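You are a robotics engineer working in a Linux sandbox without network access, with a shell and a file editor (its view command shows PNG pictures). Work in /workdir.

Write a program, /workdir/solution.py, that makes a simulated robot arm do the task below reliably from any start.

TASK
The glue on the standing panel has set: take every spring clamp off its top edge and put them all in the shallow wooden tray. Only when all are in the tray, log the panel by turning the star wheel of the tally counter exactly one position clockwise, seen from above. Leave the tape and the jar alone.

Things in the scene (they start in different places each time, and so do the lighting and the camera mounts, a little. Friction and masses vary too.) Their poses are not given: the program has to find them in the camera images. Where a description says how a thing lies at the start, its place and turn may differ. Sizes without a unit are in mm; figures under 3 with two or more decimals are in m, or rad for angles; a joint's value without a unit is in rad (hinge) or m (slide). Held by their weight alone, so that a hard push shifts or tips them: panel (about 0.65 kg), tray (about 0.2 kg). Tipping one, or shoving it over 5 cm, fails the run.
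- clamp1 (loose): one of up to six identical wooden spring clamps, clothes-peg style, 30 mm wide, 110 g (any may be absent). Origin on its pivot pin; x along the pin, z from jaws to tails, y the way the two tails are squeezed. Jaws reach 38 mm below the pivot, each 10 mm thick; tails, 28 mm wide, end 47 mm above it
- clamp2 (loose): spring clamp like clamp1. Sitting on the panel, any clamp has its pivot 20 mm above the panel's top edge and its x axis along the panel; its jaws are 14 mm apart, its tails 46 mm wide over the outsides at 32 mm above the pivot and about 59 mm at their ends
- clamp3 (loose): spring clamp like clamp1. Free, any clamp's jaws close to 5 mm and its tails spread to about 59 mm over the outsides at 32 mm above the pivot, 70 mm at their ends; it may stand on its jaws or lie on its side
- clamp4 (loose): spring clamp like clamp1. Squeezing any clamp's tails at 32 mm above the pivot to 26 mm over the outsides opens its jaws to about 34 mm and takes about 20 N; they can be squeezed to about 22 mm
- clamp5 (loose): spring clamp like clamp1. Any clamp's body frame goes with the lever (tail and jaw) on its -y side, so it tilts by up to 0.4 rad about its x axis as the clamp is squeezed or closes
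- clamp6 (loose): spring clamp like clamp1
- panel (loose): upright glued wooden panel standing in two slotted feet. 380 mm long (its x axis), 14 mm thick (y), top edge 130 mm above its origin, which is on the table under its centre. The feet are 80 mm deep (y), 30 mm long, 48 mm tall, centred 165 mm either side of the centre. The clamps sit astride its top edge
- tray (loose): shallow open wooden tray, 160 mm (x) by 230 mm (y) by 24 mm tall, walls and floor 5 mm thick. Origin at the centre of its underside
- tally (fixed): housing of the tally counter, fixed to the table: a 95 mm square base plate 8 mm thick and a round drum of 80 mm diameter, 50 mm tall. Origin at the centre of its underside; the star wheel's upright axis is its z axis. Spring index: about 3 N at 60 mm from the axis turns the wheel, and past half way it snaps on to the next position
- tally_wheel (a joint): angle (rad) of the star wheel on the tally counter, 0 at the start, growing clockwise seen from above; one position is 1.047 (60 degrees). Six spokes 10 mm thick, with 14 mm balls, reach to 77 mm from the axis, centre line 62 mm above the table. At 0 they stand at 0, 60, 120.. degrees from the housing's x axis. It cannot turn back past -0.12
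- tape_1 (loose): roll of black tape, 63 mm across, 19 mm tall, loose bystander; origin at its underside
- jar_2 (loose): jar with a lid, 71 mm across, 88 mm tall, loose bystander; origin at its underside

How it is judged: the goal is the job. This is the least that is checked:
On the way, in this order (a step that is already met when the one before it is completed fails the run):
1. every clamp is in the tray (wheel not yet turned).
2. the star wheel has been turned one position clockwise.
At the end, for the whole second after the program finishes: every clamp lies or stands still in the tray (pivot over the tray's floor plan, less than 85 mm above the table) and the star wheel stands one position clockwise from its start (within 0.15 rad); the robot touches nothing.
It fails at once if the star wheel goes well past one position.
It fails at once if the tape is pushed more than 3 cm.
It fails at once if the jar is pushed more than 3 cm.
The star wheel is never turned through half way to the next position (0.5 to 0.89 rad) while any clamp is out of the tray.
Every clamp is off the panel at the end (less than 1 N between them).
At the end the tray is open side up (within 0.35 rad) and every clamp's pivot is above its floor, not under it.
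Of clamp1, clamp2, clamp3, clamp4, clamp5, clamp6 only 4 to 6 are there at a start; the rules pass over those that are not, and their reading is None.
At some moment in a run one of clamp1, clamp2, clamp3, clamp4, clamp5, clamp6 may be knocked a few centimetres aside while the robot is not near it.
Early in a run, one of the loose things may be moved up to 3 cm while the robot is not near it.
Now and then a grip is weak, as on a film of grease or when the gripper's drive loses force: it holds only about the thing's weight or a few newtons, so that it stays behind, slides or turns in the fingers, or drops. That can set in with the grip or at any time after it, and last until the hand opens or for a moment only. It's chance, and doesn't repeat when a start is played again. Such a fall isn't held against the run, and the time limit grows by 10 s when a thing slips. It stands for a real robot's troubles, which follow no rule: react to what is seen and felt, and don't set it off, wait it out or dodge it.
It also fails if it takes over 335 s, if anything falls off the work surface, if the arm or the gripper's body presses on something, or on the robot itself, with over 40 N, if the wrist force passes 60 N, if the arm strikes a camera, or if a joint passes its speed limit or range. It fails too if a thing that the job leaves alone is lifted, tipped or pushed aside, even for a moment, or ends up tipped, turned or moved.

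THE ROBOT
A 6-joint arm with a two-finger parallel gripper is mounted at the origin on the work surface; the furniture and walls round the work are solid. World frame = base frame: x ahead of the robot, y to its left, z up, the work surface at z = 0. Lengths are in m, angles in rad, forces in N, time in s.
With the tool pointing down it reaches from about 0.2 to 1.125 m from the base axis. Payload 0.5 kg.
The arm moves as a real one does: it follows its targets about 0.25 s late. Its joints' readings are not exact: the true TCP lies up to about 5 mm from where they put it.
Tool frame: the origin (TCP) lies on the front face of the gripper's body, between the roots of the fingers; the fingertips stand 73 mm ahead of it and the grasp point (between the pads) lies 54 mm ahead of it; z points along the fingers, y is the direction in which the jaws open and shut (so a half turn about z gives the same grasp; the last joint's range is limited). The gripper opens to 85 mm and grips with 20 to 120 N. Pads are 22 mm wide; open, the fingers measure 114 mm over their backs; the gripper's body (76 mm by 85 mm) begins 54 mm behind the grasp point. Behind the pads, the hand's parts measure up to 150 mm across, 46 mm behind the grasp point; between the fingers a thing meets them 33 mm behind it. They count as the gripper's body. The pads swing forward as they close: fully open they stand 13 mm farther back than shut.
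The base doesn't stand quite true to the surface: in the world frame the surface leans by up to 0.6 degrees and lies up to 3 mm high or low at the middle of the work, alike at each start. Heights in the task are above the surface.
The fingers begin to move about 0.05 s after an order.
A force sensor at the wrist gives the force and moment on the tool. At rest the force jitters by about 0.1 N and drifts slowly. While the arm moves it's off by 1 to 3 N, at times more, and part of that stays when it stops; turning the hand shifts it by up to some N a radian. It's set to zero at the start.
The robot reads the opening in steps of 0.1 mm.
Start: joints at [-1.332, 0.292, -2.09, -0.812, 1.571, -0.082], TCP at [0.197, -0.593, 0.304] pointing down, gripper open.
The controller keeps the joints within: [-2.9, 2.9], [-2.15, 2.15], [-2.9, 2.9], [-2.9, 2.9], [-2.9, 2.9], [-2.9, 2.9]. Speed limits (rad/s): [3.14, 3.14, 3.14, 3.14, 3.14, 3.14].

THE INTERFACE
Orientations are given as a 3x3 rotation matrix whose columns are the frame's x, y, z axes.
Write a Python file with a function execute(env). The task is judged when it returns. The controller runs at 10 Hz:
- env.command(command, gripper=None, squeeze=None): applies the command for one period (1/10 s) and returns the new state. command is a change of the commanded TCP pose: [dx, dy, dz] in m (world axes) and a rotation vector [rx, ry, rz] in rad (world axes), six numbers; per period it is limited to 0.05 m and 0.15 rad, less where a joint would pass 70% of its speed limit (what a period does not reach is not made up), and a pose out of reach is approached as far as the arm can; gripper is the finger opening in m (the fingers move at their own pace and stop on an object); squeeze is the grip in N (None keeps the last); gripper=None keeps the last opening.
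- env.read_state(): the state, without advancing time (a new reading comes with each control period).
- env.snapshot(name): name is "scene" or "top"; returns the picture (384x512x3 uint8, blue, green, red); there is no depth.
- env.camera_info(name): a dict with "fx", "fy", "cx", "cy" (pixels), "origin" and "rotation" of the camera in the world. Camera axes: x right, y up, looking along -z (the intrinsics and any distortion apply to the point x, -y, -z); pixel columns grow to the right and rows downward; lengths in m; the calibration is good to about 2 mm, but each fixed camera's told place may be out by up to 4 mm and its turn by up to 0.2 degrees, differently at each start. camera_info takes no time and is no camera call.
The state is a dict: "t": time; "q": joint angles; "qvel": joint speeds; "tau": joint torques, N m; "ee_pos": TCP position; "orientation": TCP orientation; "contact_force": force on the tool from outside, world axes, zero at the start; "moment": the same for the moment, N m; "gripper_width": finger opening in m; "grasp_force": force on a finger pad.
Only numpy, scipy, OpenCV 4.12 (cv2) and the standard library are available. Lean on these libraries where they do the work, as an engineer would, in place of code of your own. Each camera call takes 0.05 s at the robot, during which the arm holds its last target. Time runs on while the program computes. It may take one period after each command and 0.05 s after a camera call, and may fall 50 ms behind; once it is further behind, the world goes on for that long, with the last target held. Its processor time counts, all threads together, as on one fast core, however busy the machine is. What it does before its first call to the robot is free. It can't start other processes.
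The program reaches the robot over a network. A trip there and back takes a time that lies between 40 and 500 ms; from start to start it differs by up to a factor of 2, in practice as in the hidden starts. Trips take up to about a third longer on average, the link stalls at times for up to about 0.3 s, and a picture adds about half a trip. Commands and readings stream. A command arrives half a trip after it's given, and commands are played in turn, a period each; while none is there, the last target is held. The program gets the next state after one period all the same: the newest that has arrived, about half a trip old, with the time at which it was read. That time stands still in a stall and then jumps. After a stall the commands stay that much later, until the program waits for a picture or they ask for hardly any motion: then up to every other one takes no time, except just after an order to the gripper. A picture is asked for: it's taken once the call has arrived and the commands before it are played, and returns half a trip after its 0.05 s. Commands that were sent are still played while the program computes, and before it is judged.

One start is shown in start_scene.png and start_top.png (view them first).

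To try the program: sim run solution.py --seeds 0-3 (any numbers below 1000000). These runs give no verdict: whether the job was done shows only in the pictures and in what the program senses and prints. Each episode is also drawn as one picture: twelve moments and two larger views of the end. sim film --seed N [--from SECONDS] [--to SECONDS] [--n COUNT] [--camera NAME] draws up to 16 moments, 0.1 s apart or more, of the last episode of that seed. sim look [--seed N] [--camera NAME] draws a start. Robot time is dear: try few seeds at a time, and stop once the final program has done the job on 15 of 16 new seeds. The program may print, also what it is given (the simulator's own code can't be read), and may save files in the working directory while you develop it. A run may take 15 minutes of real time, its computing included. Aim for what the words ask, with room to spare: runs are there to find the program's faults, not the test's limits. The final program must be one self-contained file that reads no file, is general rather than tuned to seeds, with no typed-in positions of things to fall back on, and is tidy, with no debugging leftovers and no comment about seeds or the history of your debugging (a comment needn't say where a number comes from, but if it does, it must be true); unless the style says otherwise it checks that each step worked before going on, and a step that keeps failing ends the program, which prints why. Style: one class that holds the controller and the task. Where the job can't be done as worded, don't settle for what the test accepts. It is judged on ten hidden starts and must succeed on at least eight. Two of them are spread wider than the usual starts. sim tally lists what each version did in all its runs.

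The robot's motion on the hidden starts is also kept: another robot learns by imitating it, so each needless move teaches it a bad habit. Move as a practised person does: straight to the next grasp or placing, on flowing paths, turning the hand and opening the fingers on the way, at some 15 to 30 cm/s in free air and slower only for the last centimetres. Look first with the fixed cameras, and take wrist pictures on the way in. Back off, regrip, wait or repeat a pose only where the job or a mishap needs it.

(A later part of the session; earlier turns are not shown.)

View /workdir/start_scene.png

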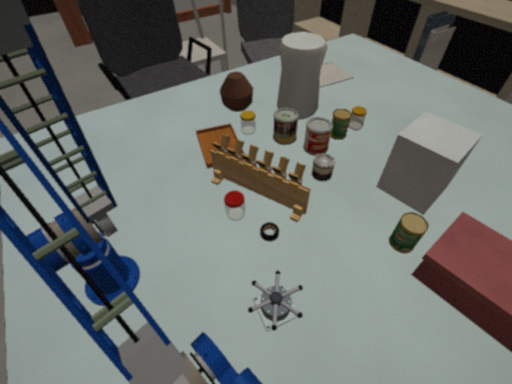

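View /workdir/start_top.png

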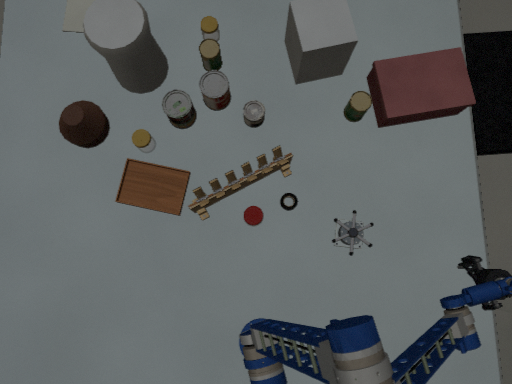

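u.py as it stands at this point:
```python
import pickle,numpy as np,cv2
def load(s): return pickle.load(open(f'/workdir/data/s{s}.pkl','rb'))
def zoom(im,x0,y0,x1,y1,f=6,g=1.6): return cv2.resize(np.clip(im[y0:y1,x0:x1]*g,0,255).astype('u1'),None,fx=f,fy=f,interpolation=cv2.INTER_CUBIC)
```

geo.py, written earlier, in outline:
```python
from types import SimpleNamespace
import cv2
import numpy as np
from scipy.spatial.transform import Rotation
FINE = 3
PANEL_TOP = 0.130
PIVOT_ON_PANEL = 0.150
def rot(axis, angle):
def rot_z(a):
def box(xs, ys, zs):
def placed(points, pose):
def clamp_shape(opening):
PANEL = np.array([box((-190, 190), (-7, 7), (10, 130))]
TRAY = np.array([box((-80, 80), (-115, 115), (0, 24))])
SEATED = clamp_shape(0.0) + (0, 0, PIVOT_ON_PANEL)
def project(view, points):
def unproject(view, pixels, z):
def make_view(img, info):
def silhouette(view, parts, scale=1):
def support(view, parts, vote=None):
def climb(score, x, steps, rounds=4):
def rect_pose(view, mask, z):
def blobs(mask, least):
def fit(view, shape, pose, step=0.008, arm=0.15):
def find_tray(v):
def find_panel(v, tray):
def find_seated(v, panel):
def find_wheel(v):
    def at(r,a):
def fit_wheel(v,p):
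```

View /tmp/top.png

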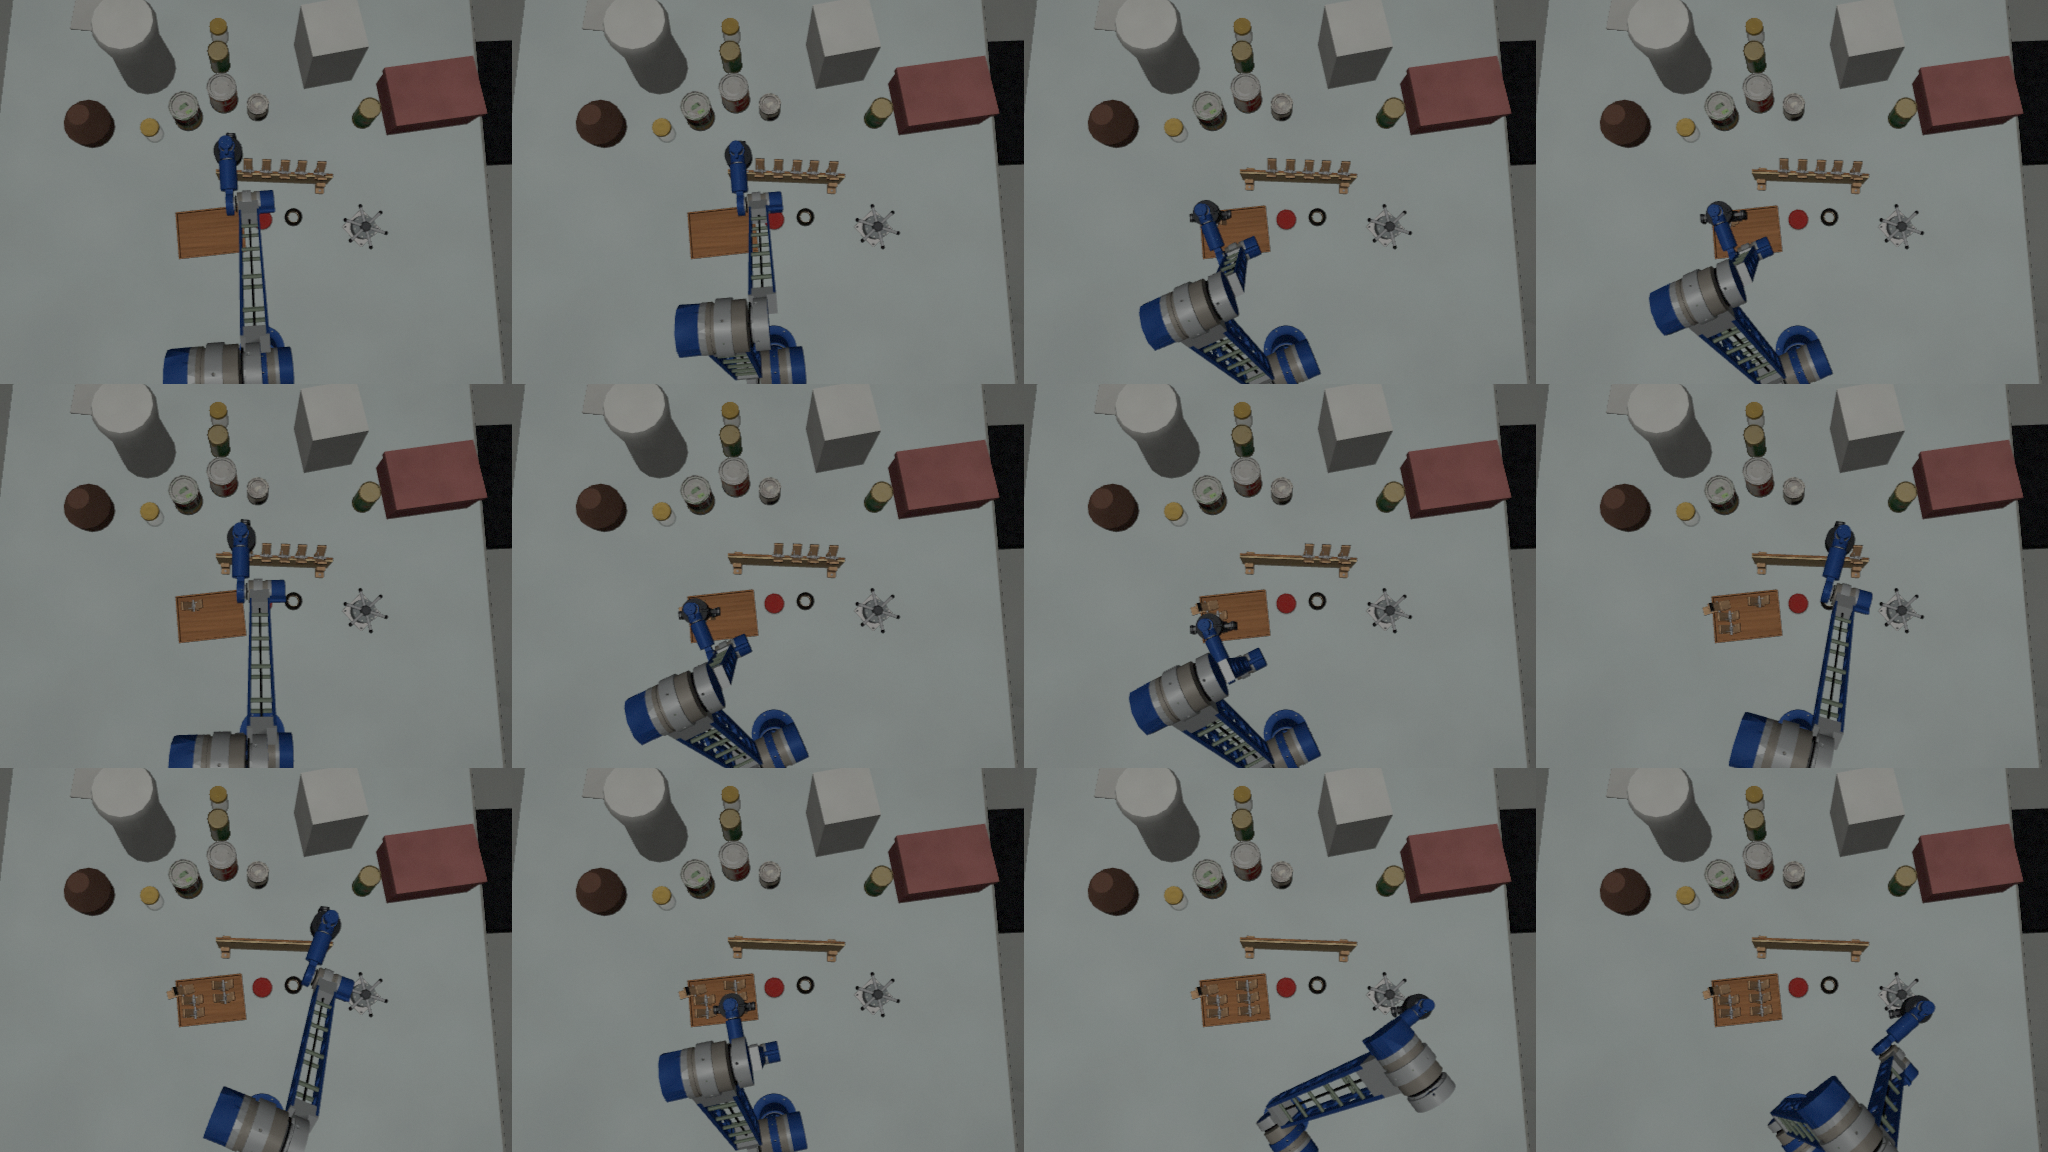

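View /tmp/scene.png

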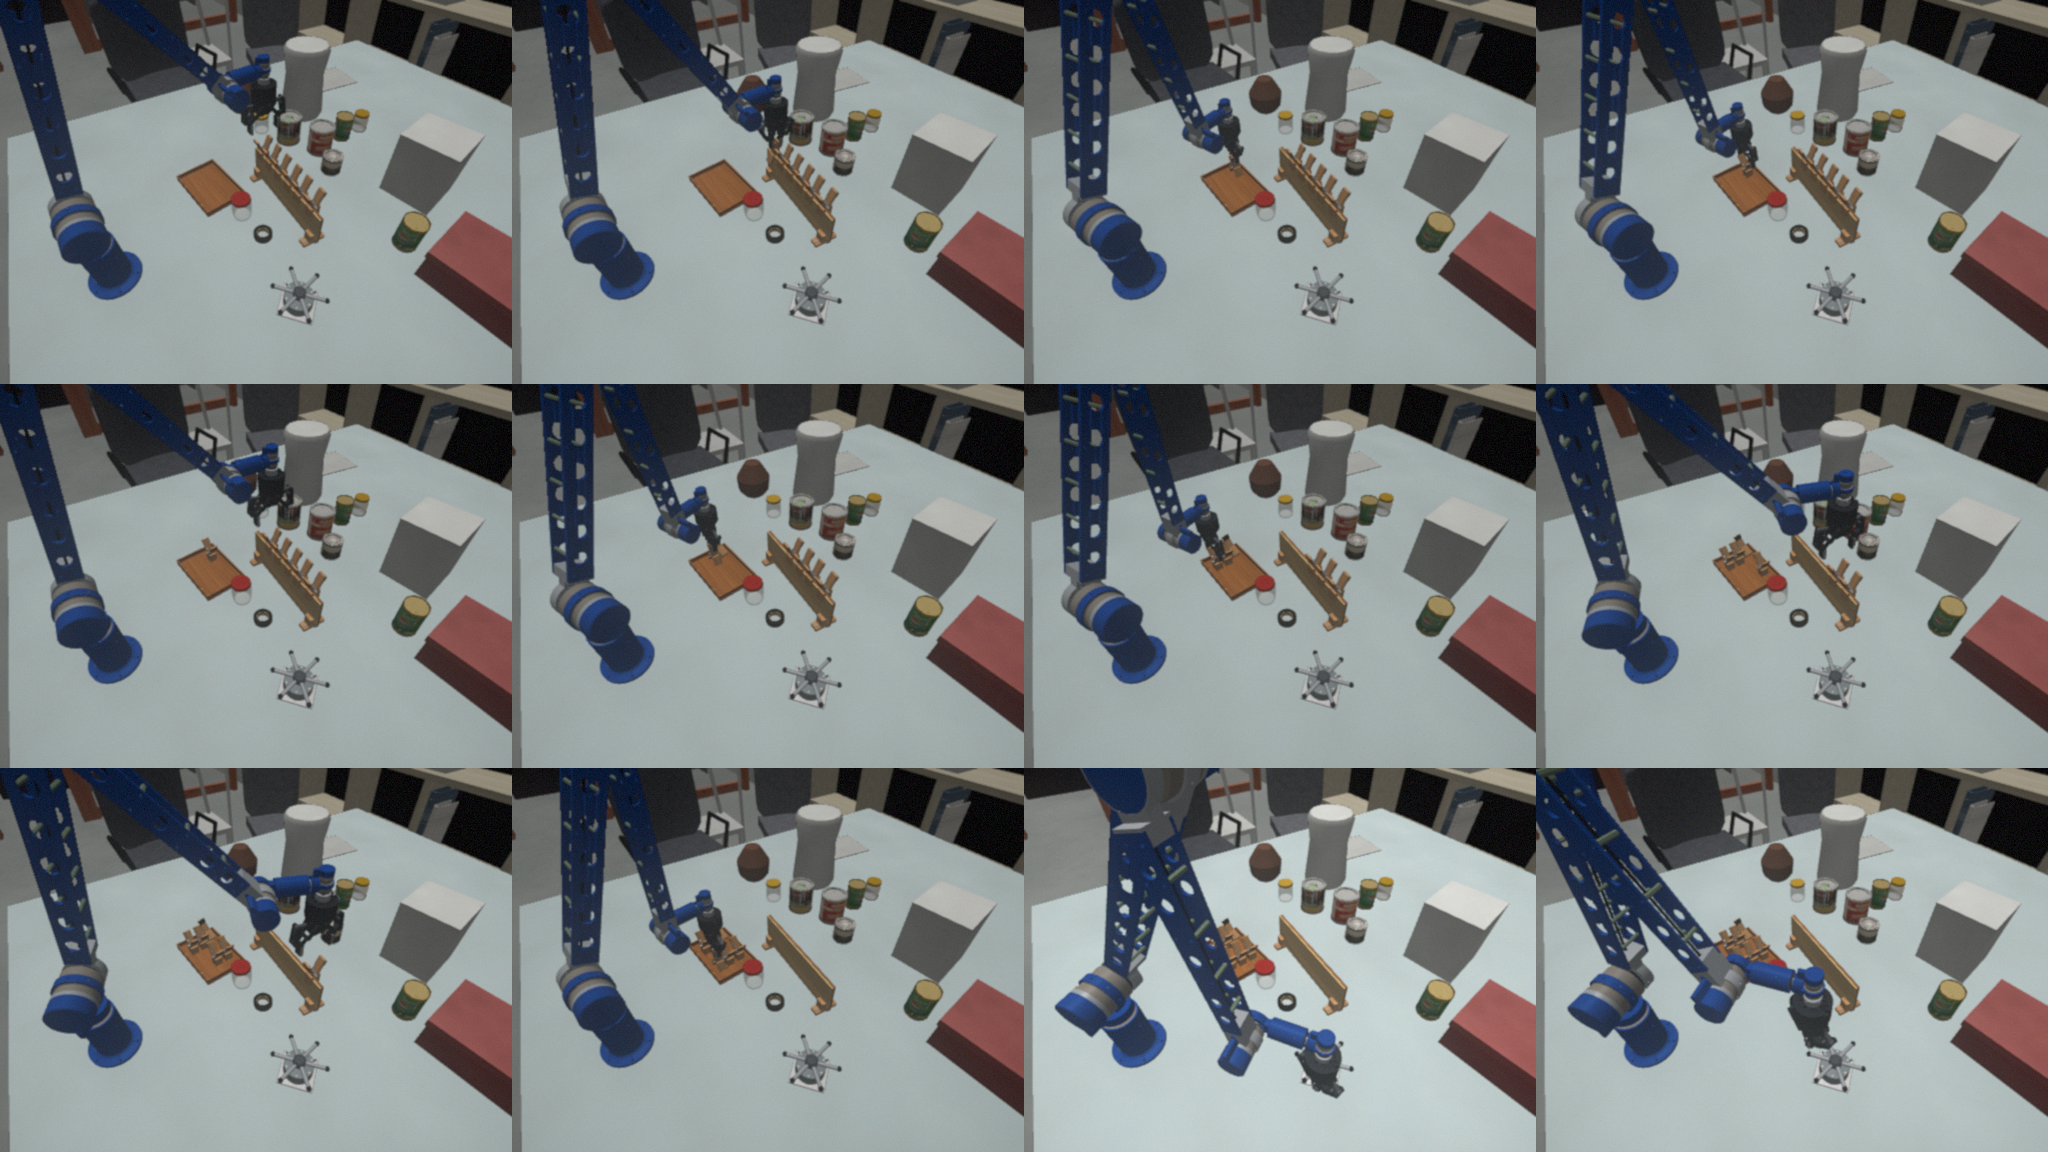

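```bash
cd /workdir; python3 - <<'E'
from u import *
r=pickle.load(open('data/exp1.pkl','rb'))
np.set_printoptions(precision=1,suppress=True,linewidth=200)
last=0
for c,g,sq,s in r['log']:
  if abs(s['gripper_width']-last)>.001 and 18<s['t']<85: print('%.2f'%s['t'],s['ee_pos']*1e3,g,sq,'%.1f %.1f'%(s['gripper_width']*1e3,s['grasp_force']),s['contact_force'])
  last=s['gripper_width']
R=[]
for n in('top','scene'):
  P=[k for k in r['pics'] if k[0]==n];print([round(k[1]['t'],1) for k in P])
  R.append(np.hstack([zoom(P[i][2],160,*((185,260,275) if n=='top' else (135,260,225)),4,1.6 if n=='top' else 1.2) for i in(5,9,10,13,22)]))
cv2.imwrite('/tmp/a.png',np.vstack(R))
E
```

View /tmp/a.png

```text
20.52 [571.9  49.3 238.1] 0.0 40 78.4 0.0 [-2.8 -7.2  0.1]
20.62 [571.8  49.3 237.7] 0.0 40 64.6 0.0 [-2.6 -7.1 -0.1]
20.72 [571.6  49.3 237.3] 0.0 40 49.9 9.0 [-2.7 -7.1 -1.1]
20.82 [571.5  49.3 237. ] 0.0 40 34.3 12.2 [-2.6 -7.1 -1.1]
20.92 [571.6  49.3 237. ] 0.0 40 20.2 44.2 [-2.9 -7.1 -0.9]
27.67 [382.5 234.7 138. ] 0.08 None 23.7 11.7 [-4.8 -1.5 11.7]
27.77 [382.3 234.6 137.3] 0.08 None 38.5 10.3 [-4.5 -1.4  1.3]
27.87 [382.  234.4 136.1] 0.08 None 53.3 7.1 [-4.8 -2.5 -1. ]
27.97 [381.8 234.3 135.4] 0.08 None 67.8 3.2 [-4.7 -2.4 -1.4]
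28.07 [381.7 234.3 135.3] 0.08 None 79.7 0.0 [-4.3 -2.3  0.1]
29.96 [379.2 233.2 269.9] 0.085 None 84.8 0.0 [-3.9 -1.7  0.3]
33.56 [569.8  -8.8 238.1] 0.0 25 78.4 0.0 [-2.5 -7.2  0.2]
33.66 [569.7  -8.8 237.7] 0.0 25 64.6 0.0 [-2.8 -7.1 -0.1]
33.76 [569.5  -8.8 237.3] 0.0 25 49.9 9.0 [-2.7 -6.9 -1. ]
33.86 [569.3  -8.8 237. ] 0.0 25 34.3 12.2 [-2.8 -7.2 -1.1]
33.96 [569.4  -8.8 237. ] 0.0 25 20.6 30.2 [-2.7 -7.2 -0.8]
40.71 [340.7 230.2 137.8] 0.08 None 27.7 10.7 [-4.4 -1.  14.4]
40.81 [340.1 229.9 136.7] 0.08 None 42.6 9.5 [-4.7 -2.6 -1.1]
40.91 [339.8 229.7 135.6] 0.08 None 57.5 6.1 [-4.4 -2.1 -1.2]
41.01 [339.6 229.6 135.2] 0.08 None 71.8 0.0 [-4.7 -2.1  0. ]
41.11 [339.6 229.6 135.2] 0.08 None 79.9 0.0 [-4.4 -2.   0.4]
42.98 [338.7 229.2 271.1] 0.085 None 84.8 0.0 [-3.9 -1.8  0.8]
46.62 [567.6 -66.8 238.1] 0.0 30 78.4 0.0 [-2.6 -7.5 -0.1]
46.73 [567.6 -66.8 237.7] 0.0 30 64.6 0.0 [-2.7 -6.8 -0.2]
46.83 [567.5 -66.8 237.4] 0.0 30 49.9 9.0 [-2.4 -7.3 -1.1]
46.92 [567.2 -66.8 237. ] 0.0 30 34.3 12.2 [-2.9 -7.  -1.1]
47.02 [567.2 -66.8 236.9] 0.0 30 20.4 34.8 [-2.7 -6.9 -1.2]
54.70 [436.5 135.6 137.8] 0.038 None 27.6 10.3 [-4.3 -1.7 17.6]
54.80 [436.1 135.6 137.2] 0.045 None 37.3 10.5 [-4.5 -2.   7.6]
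54.90 [435.6 135.4 136.2] 0.052000000000000005 None 44.3 9.4 [-4.5 -2.2 -0.9]
55.00 [434.9 135.3 134.9] 0.059000000000000004 None 51.3 7.9 [-4.5 -1.8 -1. ]
55.10 [434.3 135.2 134.2] 0.066 None 58.3 6.2 [-4.5 -2.2 -1.2]
55.20 [434.2 135.2 133.9] 0.07300000000000001 None 65.4 4.4 [-4.3 -2.2 -0.8]
55.30 [434.2 135.2 133.9] 0.08 None 72.2 0.0 [-4.4 -2.5  0.4]
55.40 [434.1 135.2 133.8] None None 79.2 0.0 [-4.5 -2.   0.3]
56.98 [432.1 134.8 269.5] 0.085 None 84.8 0.0 [-4.7 -2.1  1. ]
60.44 [ 565.7 -119.7  238.1] 0.0 60 78.4 0.0 [-2.8 -6.9  0.1]
60.54 [ 565.7 -119.7  237.7] 0.0 60 64.6 0.0 [-3.  -6.9  0.3]
60.64 [ 565.5 -119.7  237.4] 0.0 60 49.9 9.0 [-2.5 -7.2 -0.9]
60.74 [ 565.3 -119.6  237. ] 0.0 60 34.3 12.2 [-2.9 -7.1 -1.2]
60.84 [ 565.3 -119.6  236.9] 0.0 60 19.4 63.9 [-2.6 -7.1 -0.8]
67.58 [393.1 130.9 137.8] 0.038 None 26.6 10.9 [-5.  -1.2 14. ]
67.68 [392.9 130.9 137.1] 0.045 None 37.3 10.5 [-4.8 -1.8  5.6]
67.78 [392.6 130.8 136.3] 0.052000000000000005 None 44.3 9.4 [-4.7 -2.5 -0.8]
67.88 [392.2 130.7 135.4] 0.059000000000000004 None 51.3 7.9 [-4.1 -2.4 -0.7]
67.98 [392.  130.6 135. ] 0.066 None 58.3 6.3 [-4.4 -2.2 -0.6]
68.08 [391.9 130.6 134.8] 0.07300000000000001 None 65.4 4.4 [-4.6 -2.  -0.8]
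68.18 [391.9 130.6 134.8] 0.08 None 72.2 0.0 [-4.3 -2.3  0.8]
68.28 [391.9 130.6 134.8] None None 79.2 0.0 [-4.4 -2.3  0.4]
69.86 [393.3 130.9 272.8] 0.085 None 84.8 0.0 [-4.1 -2.4  0.7]
73.33 [ 563.5 -179.5  238.1] 0.0 30 78.4 0.0 [-2.8 -7.2  0. ]
73.43 [ 563.5 -179.5  237.7] 0.0 30 64.6 0.0 [-2.9 -7.3 -0.1]
73.53 [ 563.3 -179.4  237.4] 0.0 30 49.9 9.0 [-2.5 -6.9 -1. ]
73.63 [ 563.1 -179.4  237. ] 0.0 30 34.3 12.2 [-2.6 -7.4 -1. ]
73.73 [ 563.1 -179.4  236.9] 0.0 30 20.6 34.5 [-2.8 -7.2 -0.8]
80.75 [352.2 126.5 137.7] 0.038 None 27.7 10.4 [-4.7 -2.2 16.4]
80.85 [351.9 126.4 137.1] 0.045 None 37.3 10.6 [-4.7 -1.5  5.3]
80.95 [351.5 126.3 136.3] 0.052000000000000005 None 44.3 9.4 [-4.3 -2.3 -0.7]
81.05 [351.1 126.3 135.5] 0.059000000000000004 None 51.3 7.9 [-4.4 -2.2 -0.9]
81.15 [350.9 126.2 135.1] 0.066 None 58.3 6.2 [-4.6 -2.4 -0.7]
81.25 [350.9 126.2 135. ] 0.07300000000000001 None 65.4 4.4 [-4.4 -2.  -0.6]
81.34 [350.8 126.2 135. ] 0.08 None 71.6 0.0 [-4.5 -2.3  0.2]
81.45 [350.8 126.2 135. ] None None 79.2 0.0 [-4.6 -2.2  0.4]
83.03 [348.5 125.8 270.1] 0.0 None 73.2 0.0 [-4.2 -2.7  0.8]
83.12 [347.5 125.6 278.6] 0.0 None 59.1 0.0 [-4.1 -1.4  0.6]
83.22 [347.5 123.3 283.7] 0.0 None 43.9 0.0 [-4.5 -2.  -0.1]
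83.33 [348.7 117.7 287.2] 0.0 None 28.3 0.0 [-4.1 -2.1 -0.1]
83.42 [350.2 108.8 289.7] 0.0 None 13.0 0.0 [-4.1 -1.4  0.4]
83.53 [352.7  96.9 292.3] 0.0 None 0.3 0.0 [-4.7 -1.3  0.3]
[0.1, 4.7, 7.5, 12.7, 15.7, 18.9, 21.7, 26.5, 28.7, 32.0, 34.8, 39.5, 41.7, 45.0, 47.8, 52.6, 55.7, 58.9, 61.6, 66.4, 68.6, 71.8, 74.5, 79.5, 81.7, 87.6, 90.7, 91.9]
[0.3, 4.9, 7.7, 12.8, 15.9, 19.1, 21.9, 26.7, 28.9, 32.2, 34.9, 39.7, 41.9, 45.2, 48.0, 52.8, 55.9, 59.0, 61.8, 66.6, 68.8, 71.9, 74.7, 79.8, 81.9, 87.8, 90.9, 92.0]
```

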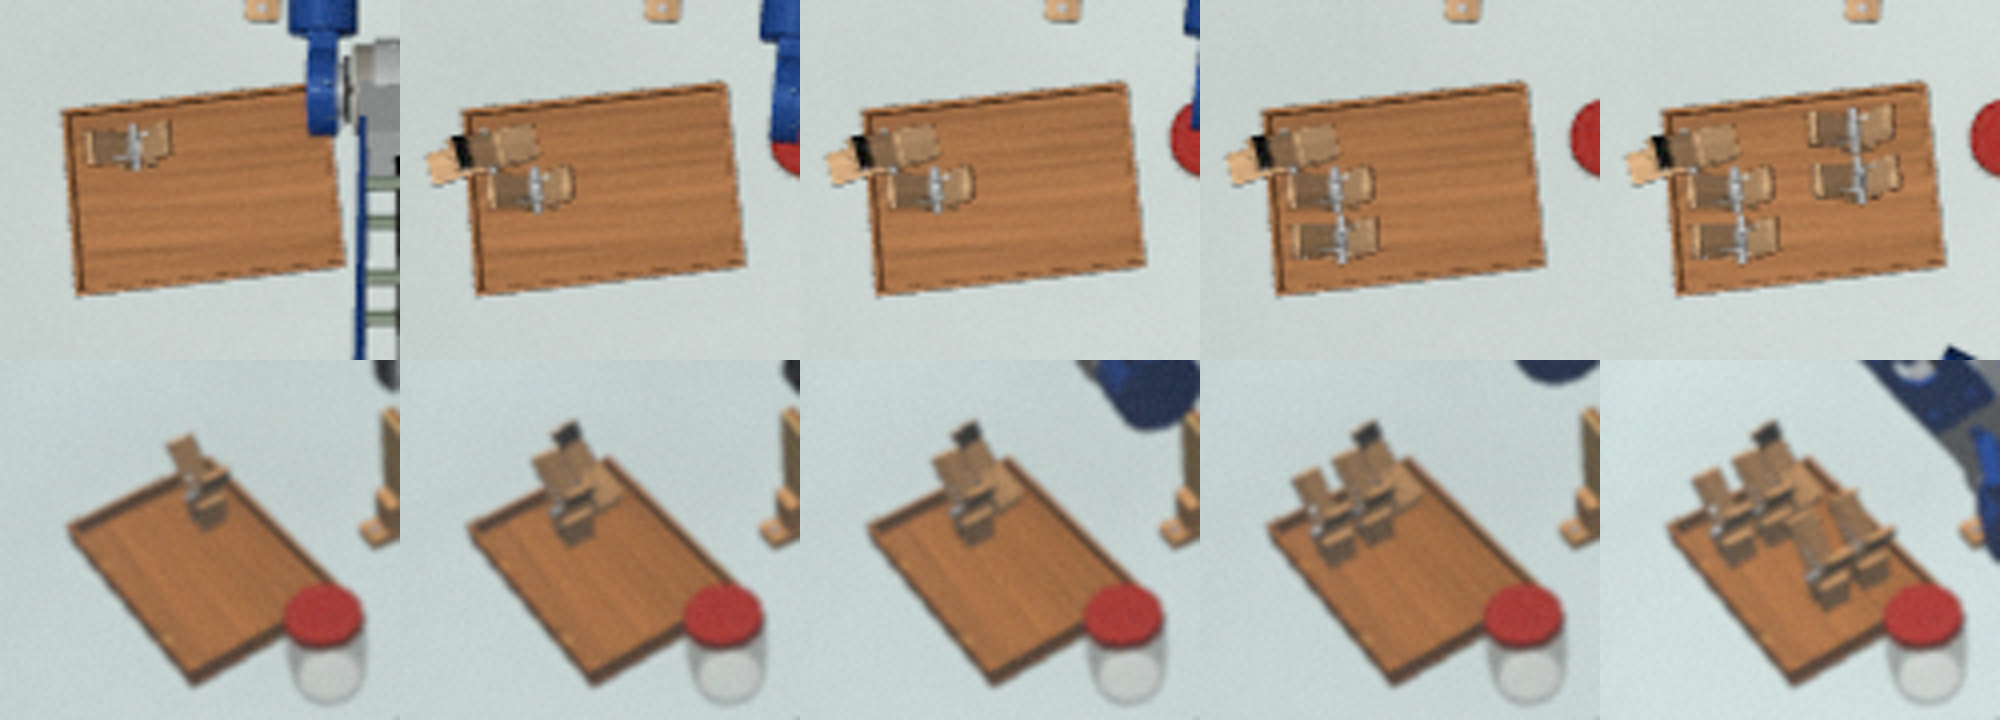

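```bash
cd /workdir; sim film --seed 0 --from 19 --to 30 --n 12 --camera scene; python3 - <<'E'
from u import *
r=pickle.load(open('data/exp1.pkl','rb'))
np.set_printoptions(precision=1,suppress=True,linewidth=200)
for c,g,sq,s in r['log']:
  if 24.8<s['t']<29.8: print('%.2f'%s['t'],s['ee_pos']*1e3,s['contact_force'],s['moment']*100)
R=[]
for n in('top','scene'):
  P=[k for k in r['pics'] if k[0]==n]
  R.append(np.hstack([zoom(P[i][2],160,*((185,260,275) if n=='top' else (135,260,225)),4,1.6 if n=='top' else 1.2) for i in(6,7,8)]))
cv2.imwrite('/tmp/a.png',np.vstack(R))
E
```

View /tmp/a.png

```text
picture: /workdir/pics/part_0_0.png
24.89 [412.7 207.7 292.4] [-4.5 -2.4 -1.5] [-7.6 17.3  4.2]
24.99 [403.4 216.6 289.7] [-5.2 -3.3 -1.3] [-6.5 16.9  3.4]
25.09 [396.1 223.6 287.6] [-4.5 -1.9 -1.6] [-5.1 17.3  4.5]
25.19 [391.1 228.3 286.2] [-4.6 -2.5 -1.2] [-5.1 17.2  4.5]
25.29 [388.2 231.  285.5] [-4.3 -2.3  0.2] [-6.5 15.4  4. ]
25.39 [386.2 232.6 278.6] [-4.8 -2.2 -0.5] [-6.3 16.3  3.2]
25.49 [385.4 233.6 264.9] [-3.7 -1.7 -0.5] [-6.4 16.4  3.7]
25.59 [385.7 234.3 246.4] [-3.8 -2.6 -0.9] [-6.9 16.7  4.7]
25.69 [386.1 234.8 224.8] [-5.5 -2.1 -0.6] [-5.9 15.5  4.9]
25.79 [386.4 235.  202.7] [-4.5 -2.1 -1.8] [-6.5 13.9  3.7]
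25.89 [386.1 234.9 182.9] [-4.4 -1.8 -1.7] [-6.5 15.2  4.1]
25.99 [385.6 234.6 168.3] [-5.  -2.3 -1.6] [-6.3 16.3  3.1]
26.09 [385.2 234.4 159.6] [-4.4 -2.5 -1.2] [-6.3 14.2  3.4]
26.19 [384.3 234.2 154.5] [-4.8 -2.3 -1.7] [-6.7 15.5  3.3]
26.29 [383.2 234.2 151.3] [-4.4 -2.  -1.5] [-6.3 16.1  3.6]
26.77 [381.4 234.2 147.4] [-4.3 -2.4 -1.3] [-7.3 14.4  3.9]
26.87 [381.4 234.2 147.2] [-4.6 -2.4 -1.1] [-6.  14.8  3.5]
26.92 [381.4 234.2 147.1] [-4.4 -2.3 -1.1] [-7.1 15.3  4. ]
26.92 [381.4 234.2 147.1] [-4.4 -2.3 -1.1] [-7.1 15.3  4. ]
27.16 [381.4 234.2 143.2] [-4.4 -2.5 -1.1] [-5.8 15.2  4.3]
27.27 [381.3 234.1 141.1] [-4.3 -2.1 -1. ] [-6.3 14.4  4. ]
27.37 [381.4 234.2 139.4] [-4.2 -2.2 -1.3] [-7.  14.4  3.5]
27.47 [381.7 234.3 138.2] [-6.3 -3.2  8.5] [-19.8  62.6   7.8]
27.57 [382.1 234.5 138.1] [-7.8 -4.1 15.2] [-29.1 101.2   9.7]
27.67 [382.5 234.7 138. ] [-4.8 -1.5 11.7] [10.2 29.7  3.5]
27.77 [382.3 234.6 137.3] [-4.5 -1.4  1.3] [ 8.5 16.4  3.7]
27.87 [382.  234.4 136.1] [-4.8 -2.5 -1. ] [-5.6 18.   4. ]
27.97 [381.8 234.3 135.4] [-4.7 -2.4 -1.4] [-6.1 16.2  3.8]
28.07 [381.7 234.3 135.3] [-4.3 -2.3  0.1] [-6.1 14.4  3.7]
28.17 [381.6 234.3 135.2] [-4.3 -2.   0.1] [-6.4 16.3  4.3]
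28.27 [381.6 234.3 135.2] [-4.4 -2.  -0.3] [-6.6 15.2  3.9]
28.37 [381.5 234.2 135.1] [-4.6 -2.2  0.1] [-5.8 14.8  3.9]
28.47 [381.5 234.2 135.1] [-4.3 -2.1  0.2] [-6.2 14.6  3.8]
28.96 [381.  234.  134.9] [-4.3 -2.  -0.1] [-5.9 15.   3.3]
29.06 [380.8 233.9 134.7] [-4.4 -1.9  0.4] [-6.1 14.7  3.3]
29.16 [379.8 233.4 134.4] [-3.7 -2.5 -0.4] [-5.8 14.3  3.9]
29.26 [378.5 232.8 140.1] [-4.6 -2.2 -0.4] [-5.6 13.6  4.1]
29.36 [377.2 232.2 152. ] [-4.8 -2.7 -0.3] [-7.4 15.5  3.1]
29.46 [377.6 232.4 169.4] [-4.9 -1.8 -0.1] [-6.4 14.   3.6]
29.56 [378.4 232.8 190.6] [-4.3 -1.9 -0.9] [-5.9 13.5  4. ]
29.66 [379.  233.1 213.5] [-4.2 -2.2 -0.5] [-5.7 14.4  2.9]
29.76 [379.4 233.3 236. ] [-4.6 -1.2  0.9] [-5.5 15.1  4.3]
```

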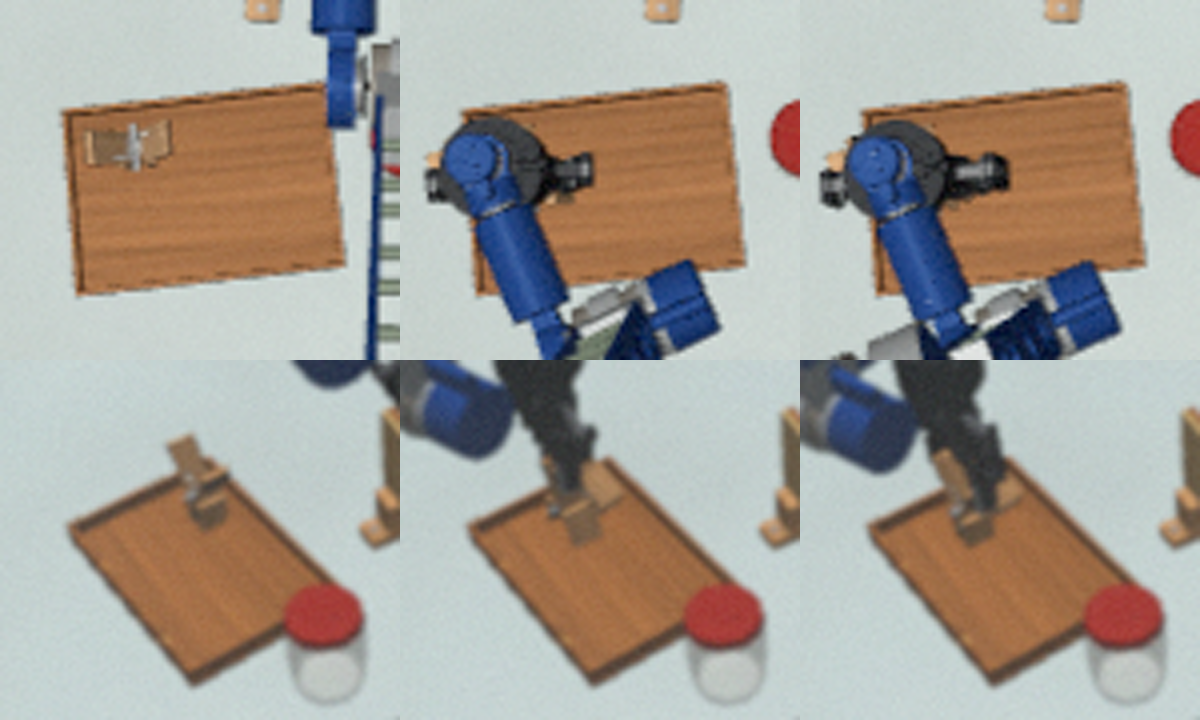

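```bash
cd /workdir; sim film --seed 0 --from 21.5 --to 26.5 --n 16 --camera scene; ls -t pics | head -3
```

View /workdir/pics/part_0_1.png

```text
picture: /workdir/pics/part_1_0.png
part_1_0.png
part_0_0.png
film_21_0.png
```

```text
The path /workdir/pics/part_0_1.png does not exist. Please provide a valid path.
```

View /workdir/pics/part_1_0.png

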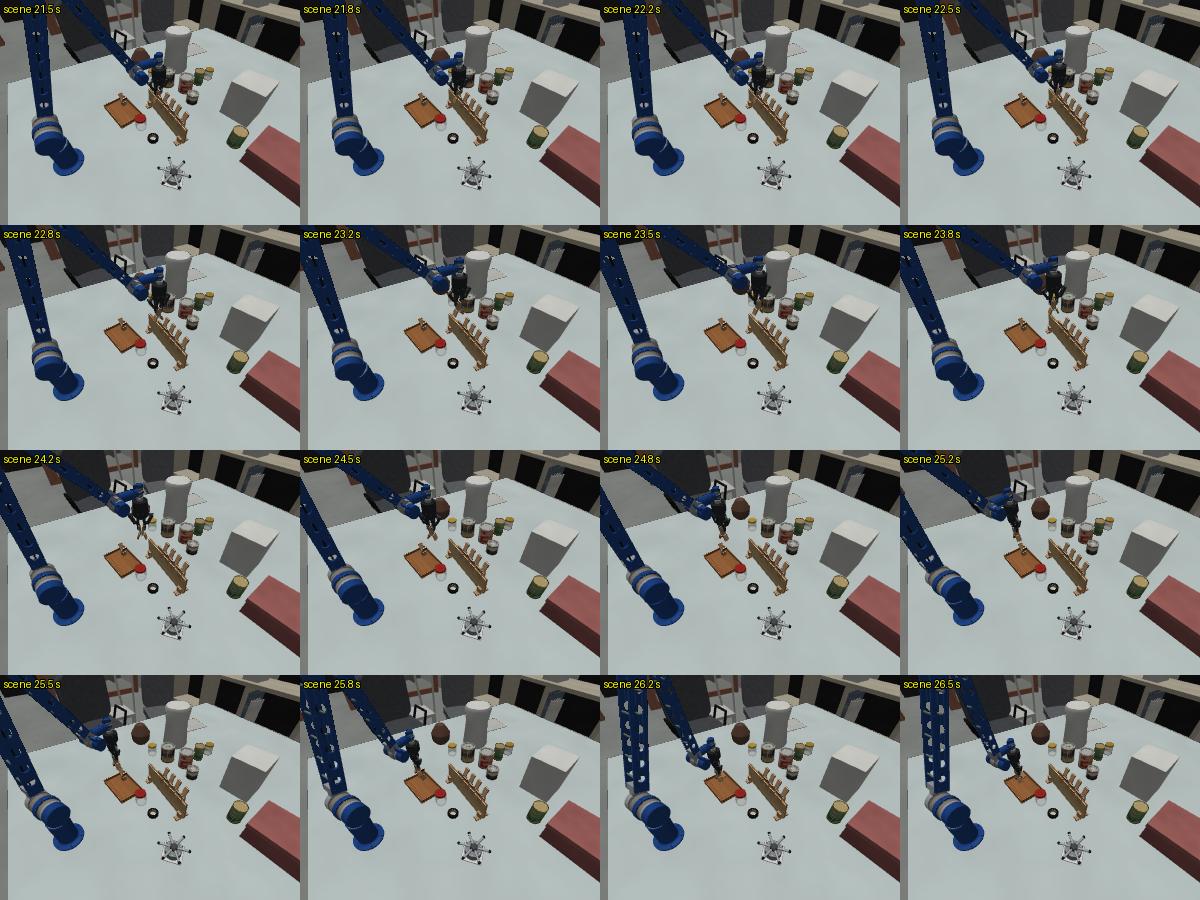

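```bash
cd /workdir; python3 - <<'E'
from u import *
from geo import *
r=pickle.load(open('data/exp1.pkl','rb'))
np.set_printoptions(precision=4,suppress=True,linewidth=200)
Q=np.array([s['q'] for *_,s in r['log']]);P=np.array([s['ee_pos'] for *_,s in r['log']]);T=np.array([s['t'] for *_,s in r['log']])
rad=P[:,0]*np.cos(Q[:,0])+P[:,1]*np.sin(Q[:,0]);lat=-P[:,0]*np.sin(Q[:,0])+P[:,1]*np.cos(Q[:,0])
print(lat.mean(),lat.std(),Q.min(0),Q.max(0))
a=Q[:,1];b=Q[:,1]-Q[:,2]
A=np.c_[np.ones(len(a)),np.sin(a),np.cos(a),np.sin(b),np.cos(b)]
for y in(rad,P[:,2]):
  c=np.linalg.lstsq(A,y,rcond=None)[0];print(c,np.std(A@c-y))
# lag: ARX on uniform runs
U=np.cumsum([c[:3] for c,*_ in r['log']],0)
X=[];Y=[]
for i in range(8,len(T)):
  if np.allclose(np.diff(T[i-8:i+1]),.1,atol=.012):
    dP=np.diff(P[i-7:i+1],axis=0);dU=np.diff(U[i-7:i+1],axis=0)
    for k in range(3): X.append(np.r_[dP[-2,k],dP[-3,k],dU[::-1][:4,k]]);Y.append(dP[-1,k])
X=np.array(X);c=np.linalg.lstsq(X,Y,rcond=None)[0];print(c,np.std(X@c-Y))
X=X[:,[0,3,4,5]];c=np.linalg.lstsq(X,Y,rcond=None)[0];print(c,np.std(X@c-Y))
E
```

```text
0.05117233208209259 0.0002542184255385274 [-1.3318 -0.1387 -2.7398 -1.6796  1.5682 -1.9298] [ 0.4702  0.5599 -2.0917 -0.7575  1.5736  1.7028]
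[ 0.1534  0.555  -0.0013  0.4561  0.004 ] 0.0008236873923263228
[ 0.1096 -0.0025  0.5564 -0.003   0.463 ] 0.0008713875436227595
[ 0.7288 -0.1125  0.0333 -0.1182  0.4464  0.0228] 0.0004107057120404089
[ 0.5522 -0.0445  0.3844  0.1097] 0.00041880278372995747
```

```bash
cd /workdir; cat > /tmp/arm.py <<'E'
import sys;sys.path.insert(0,'/workdir')
from u import *
from geo import *
r=pickle.load(open('/workdir/data/exp1.pkl','rb'))
def arm(s):
    q=s['q'];sh=np.array([0,0,.27]);el=sh+.555*np.array([np.sin(q[1]),0,np.cos(q[1])]);wr=el+.46*np.array([np.sin(q[1]-q[2]),0,np.cos(q[1]-q[2])])
    Rz=rot_z(q[0]);W=lambda p,y:Rz@(p+(0,y,0));z=s['orientation'][:,2];tcp=s['ee_pos']
    L=[((0,0,0),sh,.085),(W(sh,-.07),W(sh,.1),.075),(W(sh,.09),W(el,.09),.06),(W(el,.0),W(el,.11),.075),(W(el,0),W(wr,0),.05),(W(wr,-.035),W(wr,.05),.045),(W(wr,.05),tcp-.16*z,.035),(tcp-.17*z,tcp,.05),(tcp-.045*s['orientation'][:,1]+.02*z,tcp+.045*s['orientation'][:,1]+.02*z,.04),(tcp,tcp+.11*z,.035)]
    return L
out=[]
for n,idx in(('top',(0,2,4,21,25,27)),('scene',(0,2,4,21,25,27))):
  P=[k for k in r['pics'] if k[0]==n]
  for i in idx:
    v=make_view(P[i][2],r['info'][n]);m=np.zeros((384,512),'u1')
    for a,b,rad in arm(P[i][1]):
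      pts=np.linspace(a,b,14);d=-((pts-v.origin)@v.rotation)[:,2]
      for px,k in zip(project(v,pts),d):
        if k>.08: cv2.circle(m,(int(px[0]),int(px[1])),int(v.fx*rad/k),1,-1)
    im=np.clip(P[i][2]*1.4,0,255).astype('u1');cv2.drawContours(im,cv2.findContours(m,1,1)[0],-1,(0,0,255));out.append(im)
cv2.imwrite('/tmp/a.png',np.vstack([np.hstack(out[i:i+4]) for i in(0,4,8)]))
E
python3 /tmp/arm.py
```

View /tmp/a.png

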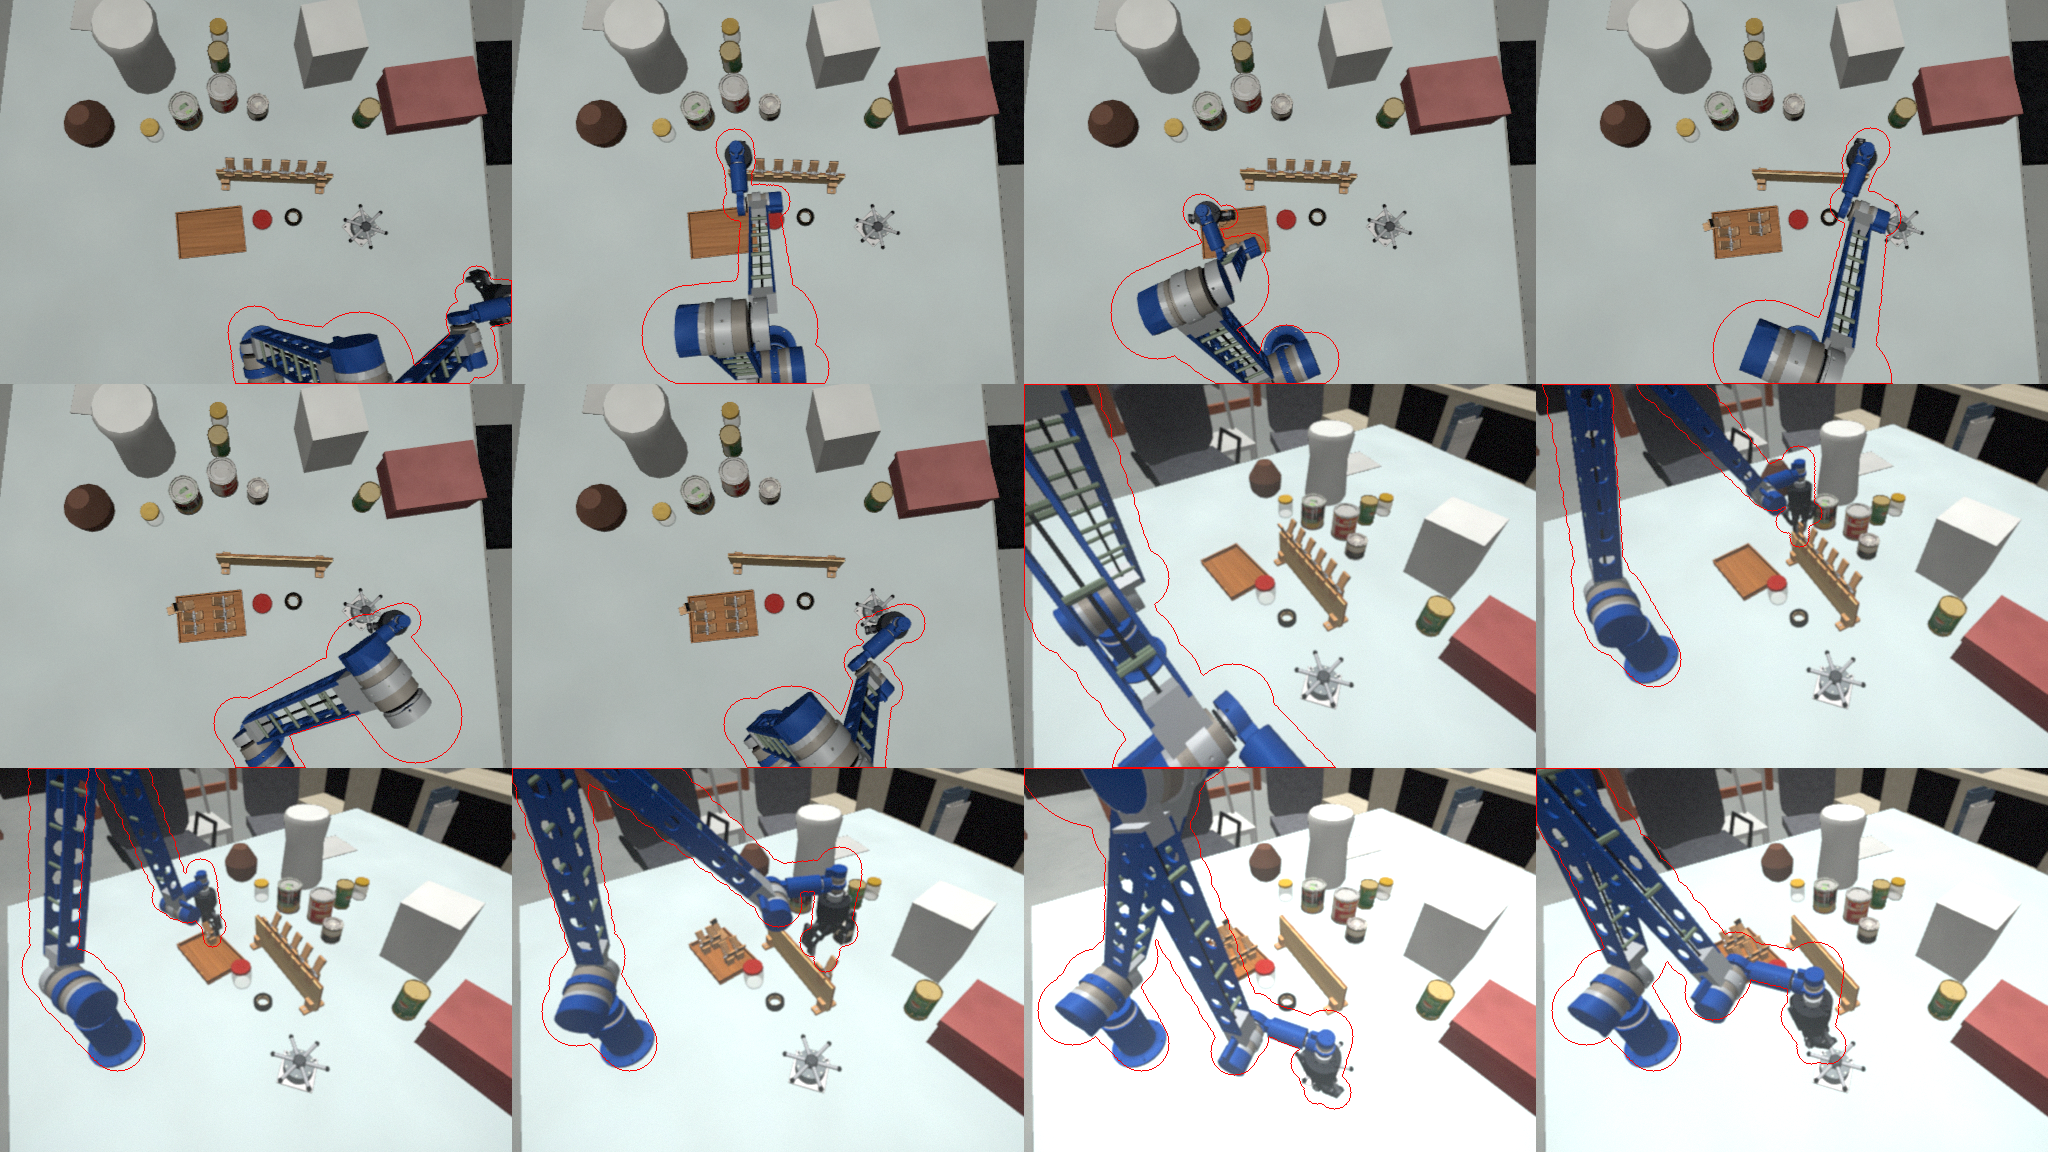

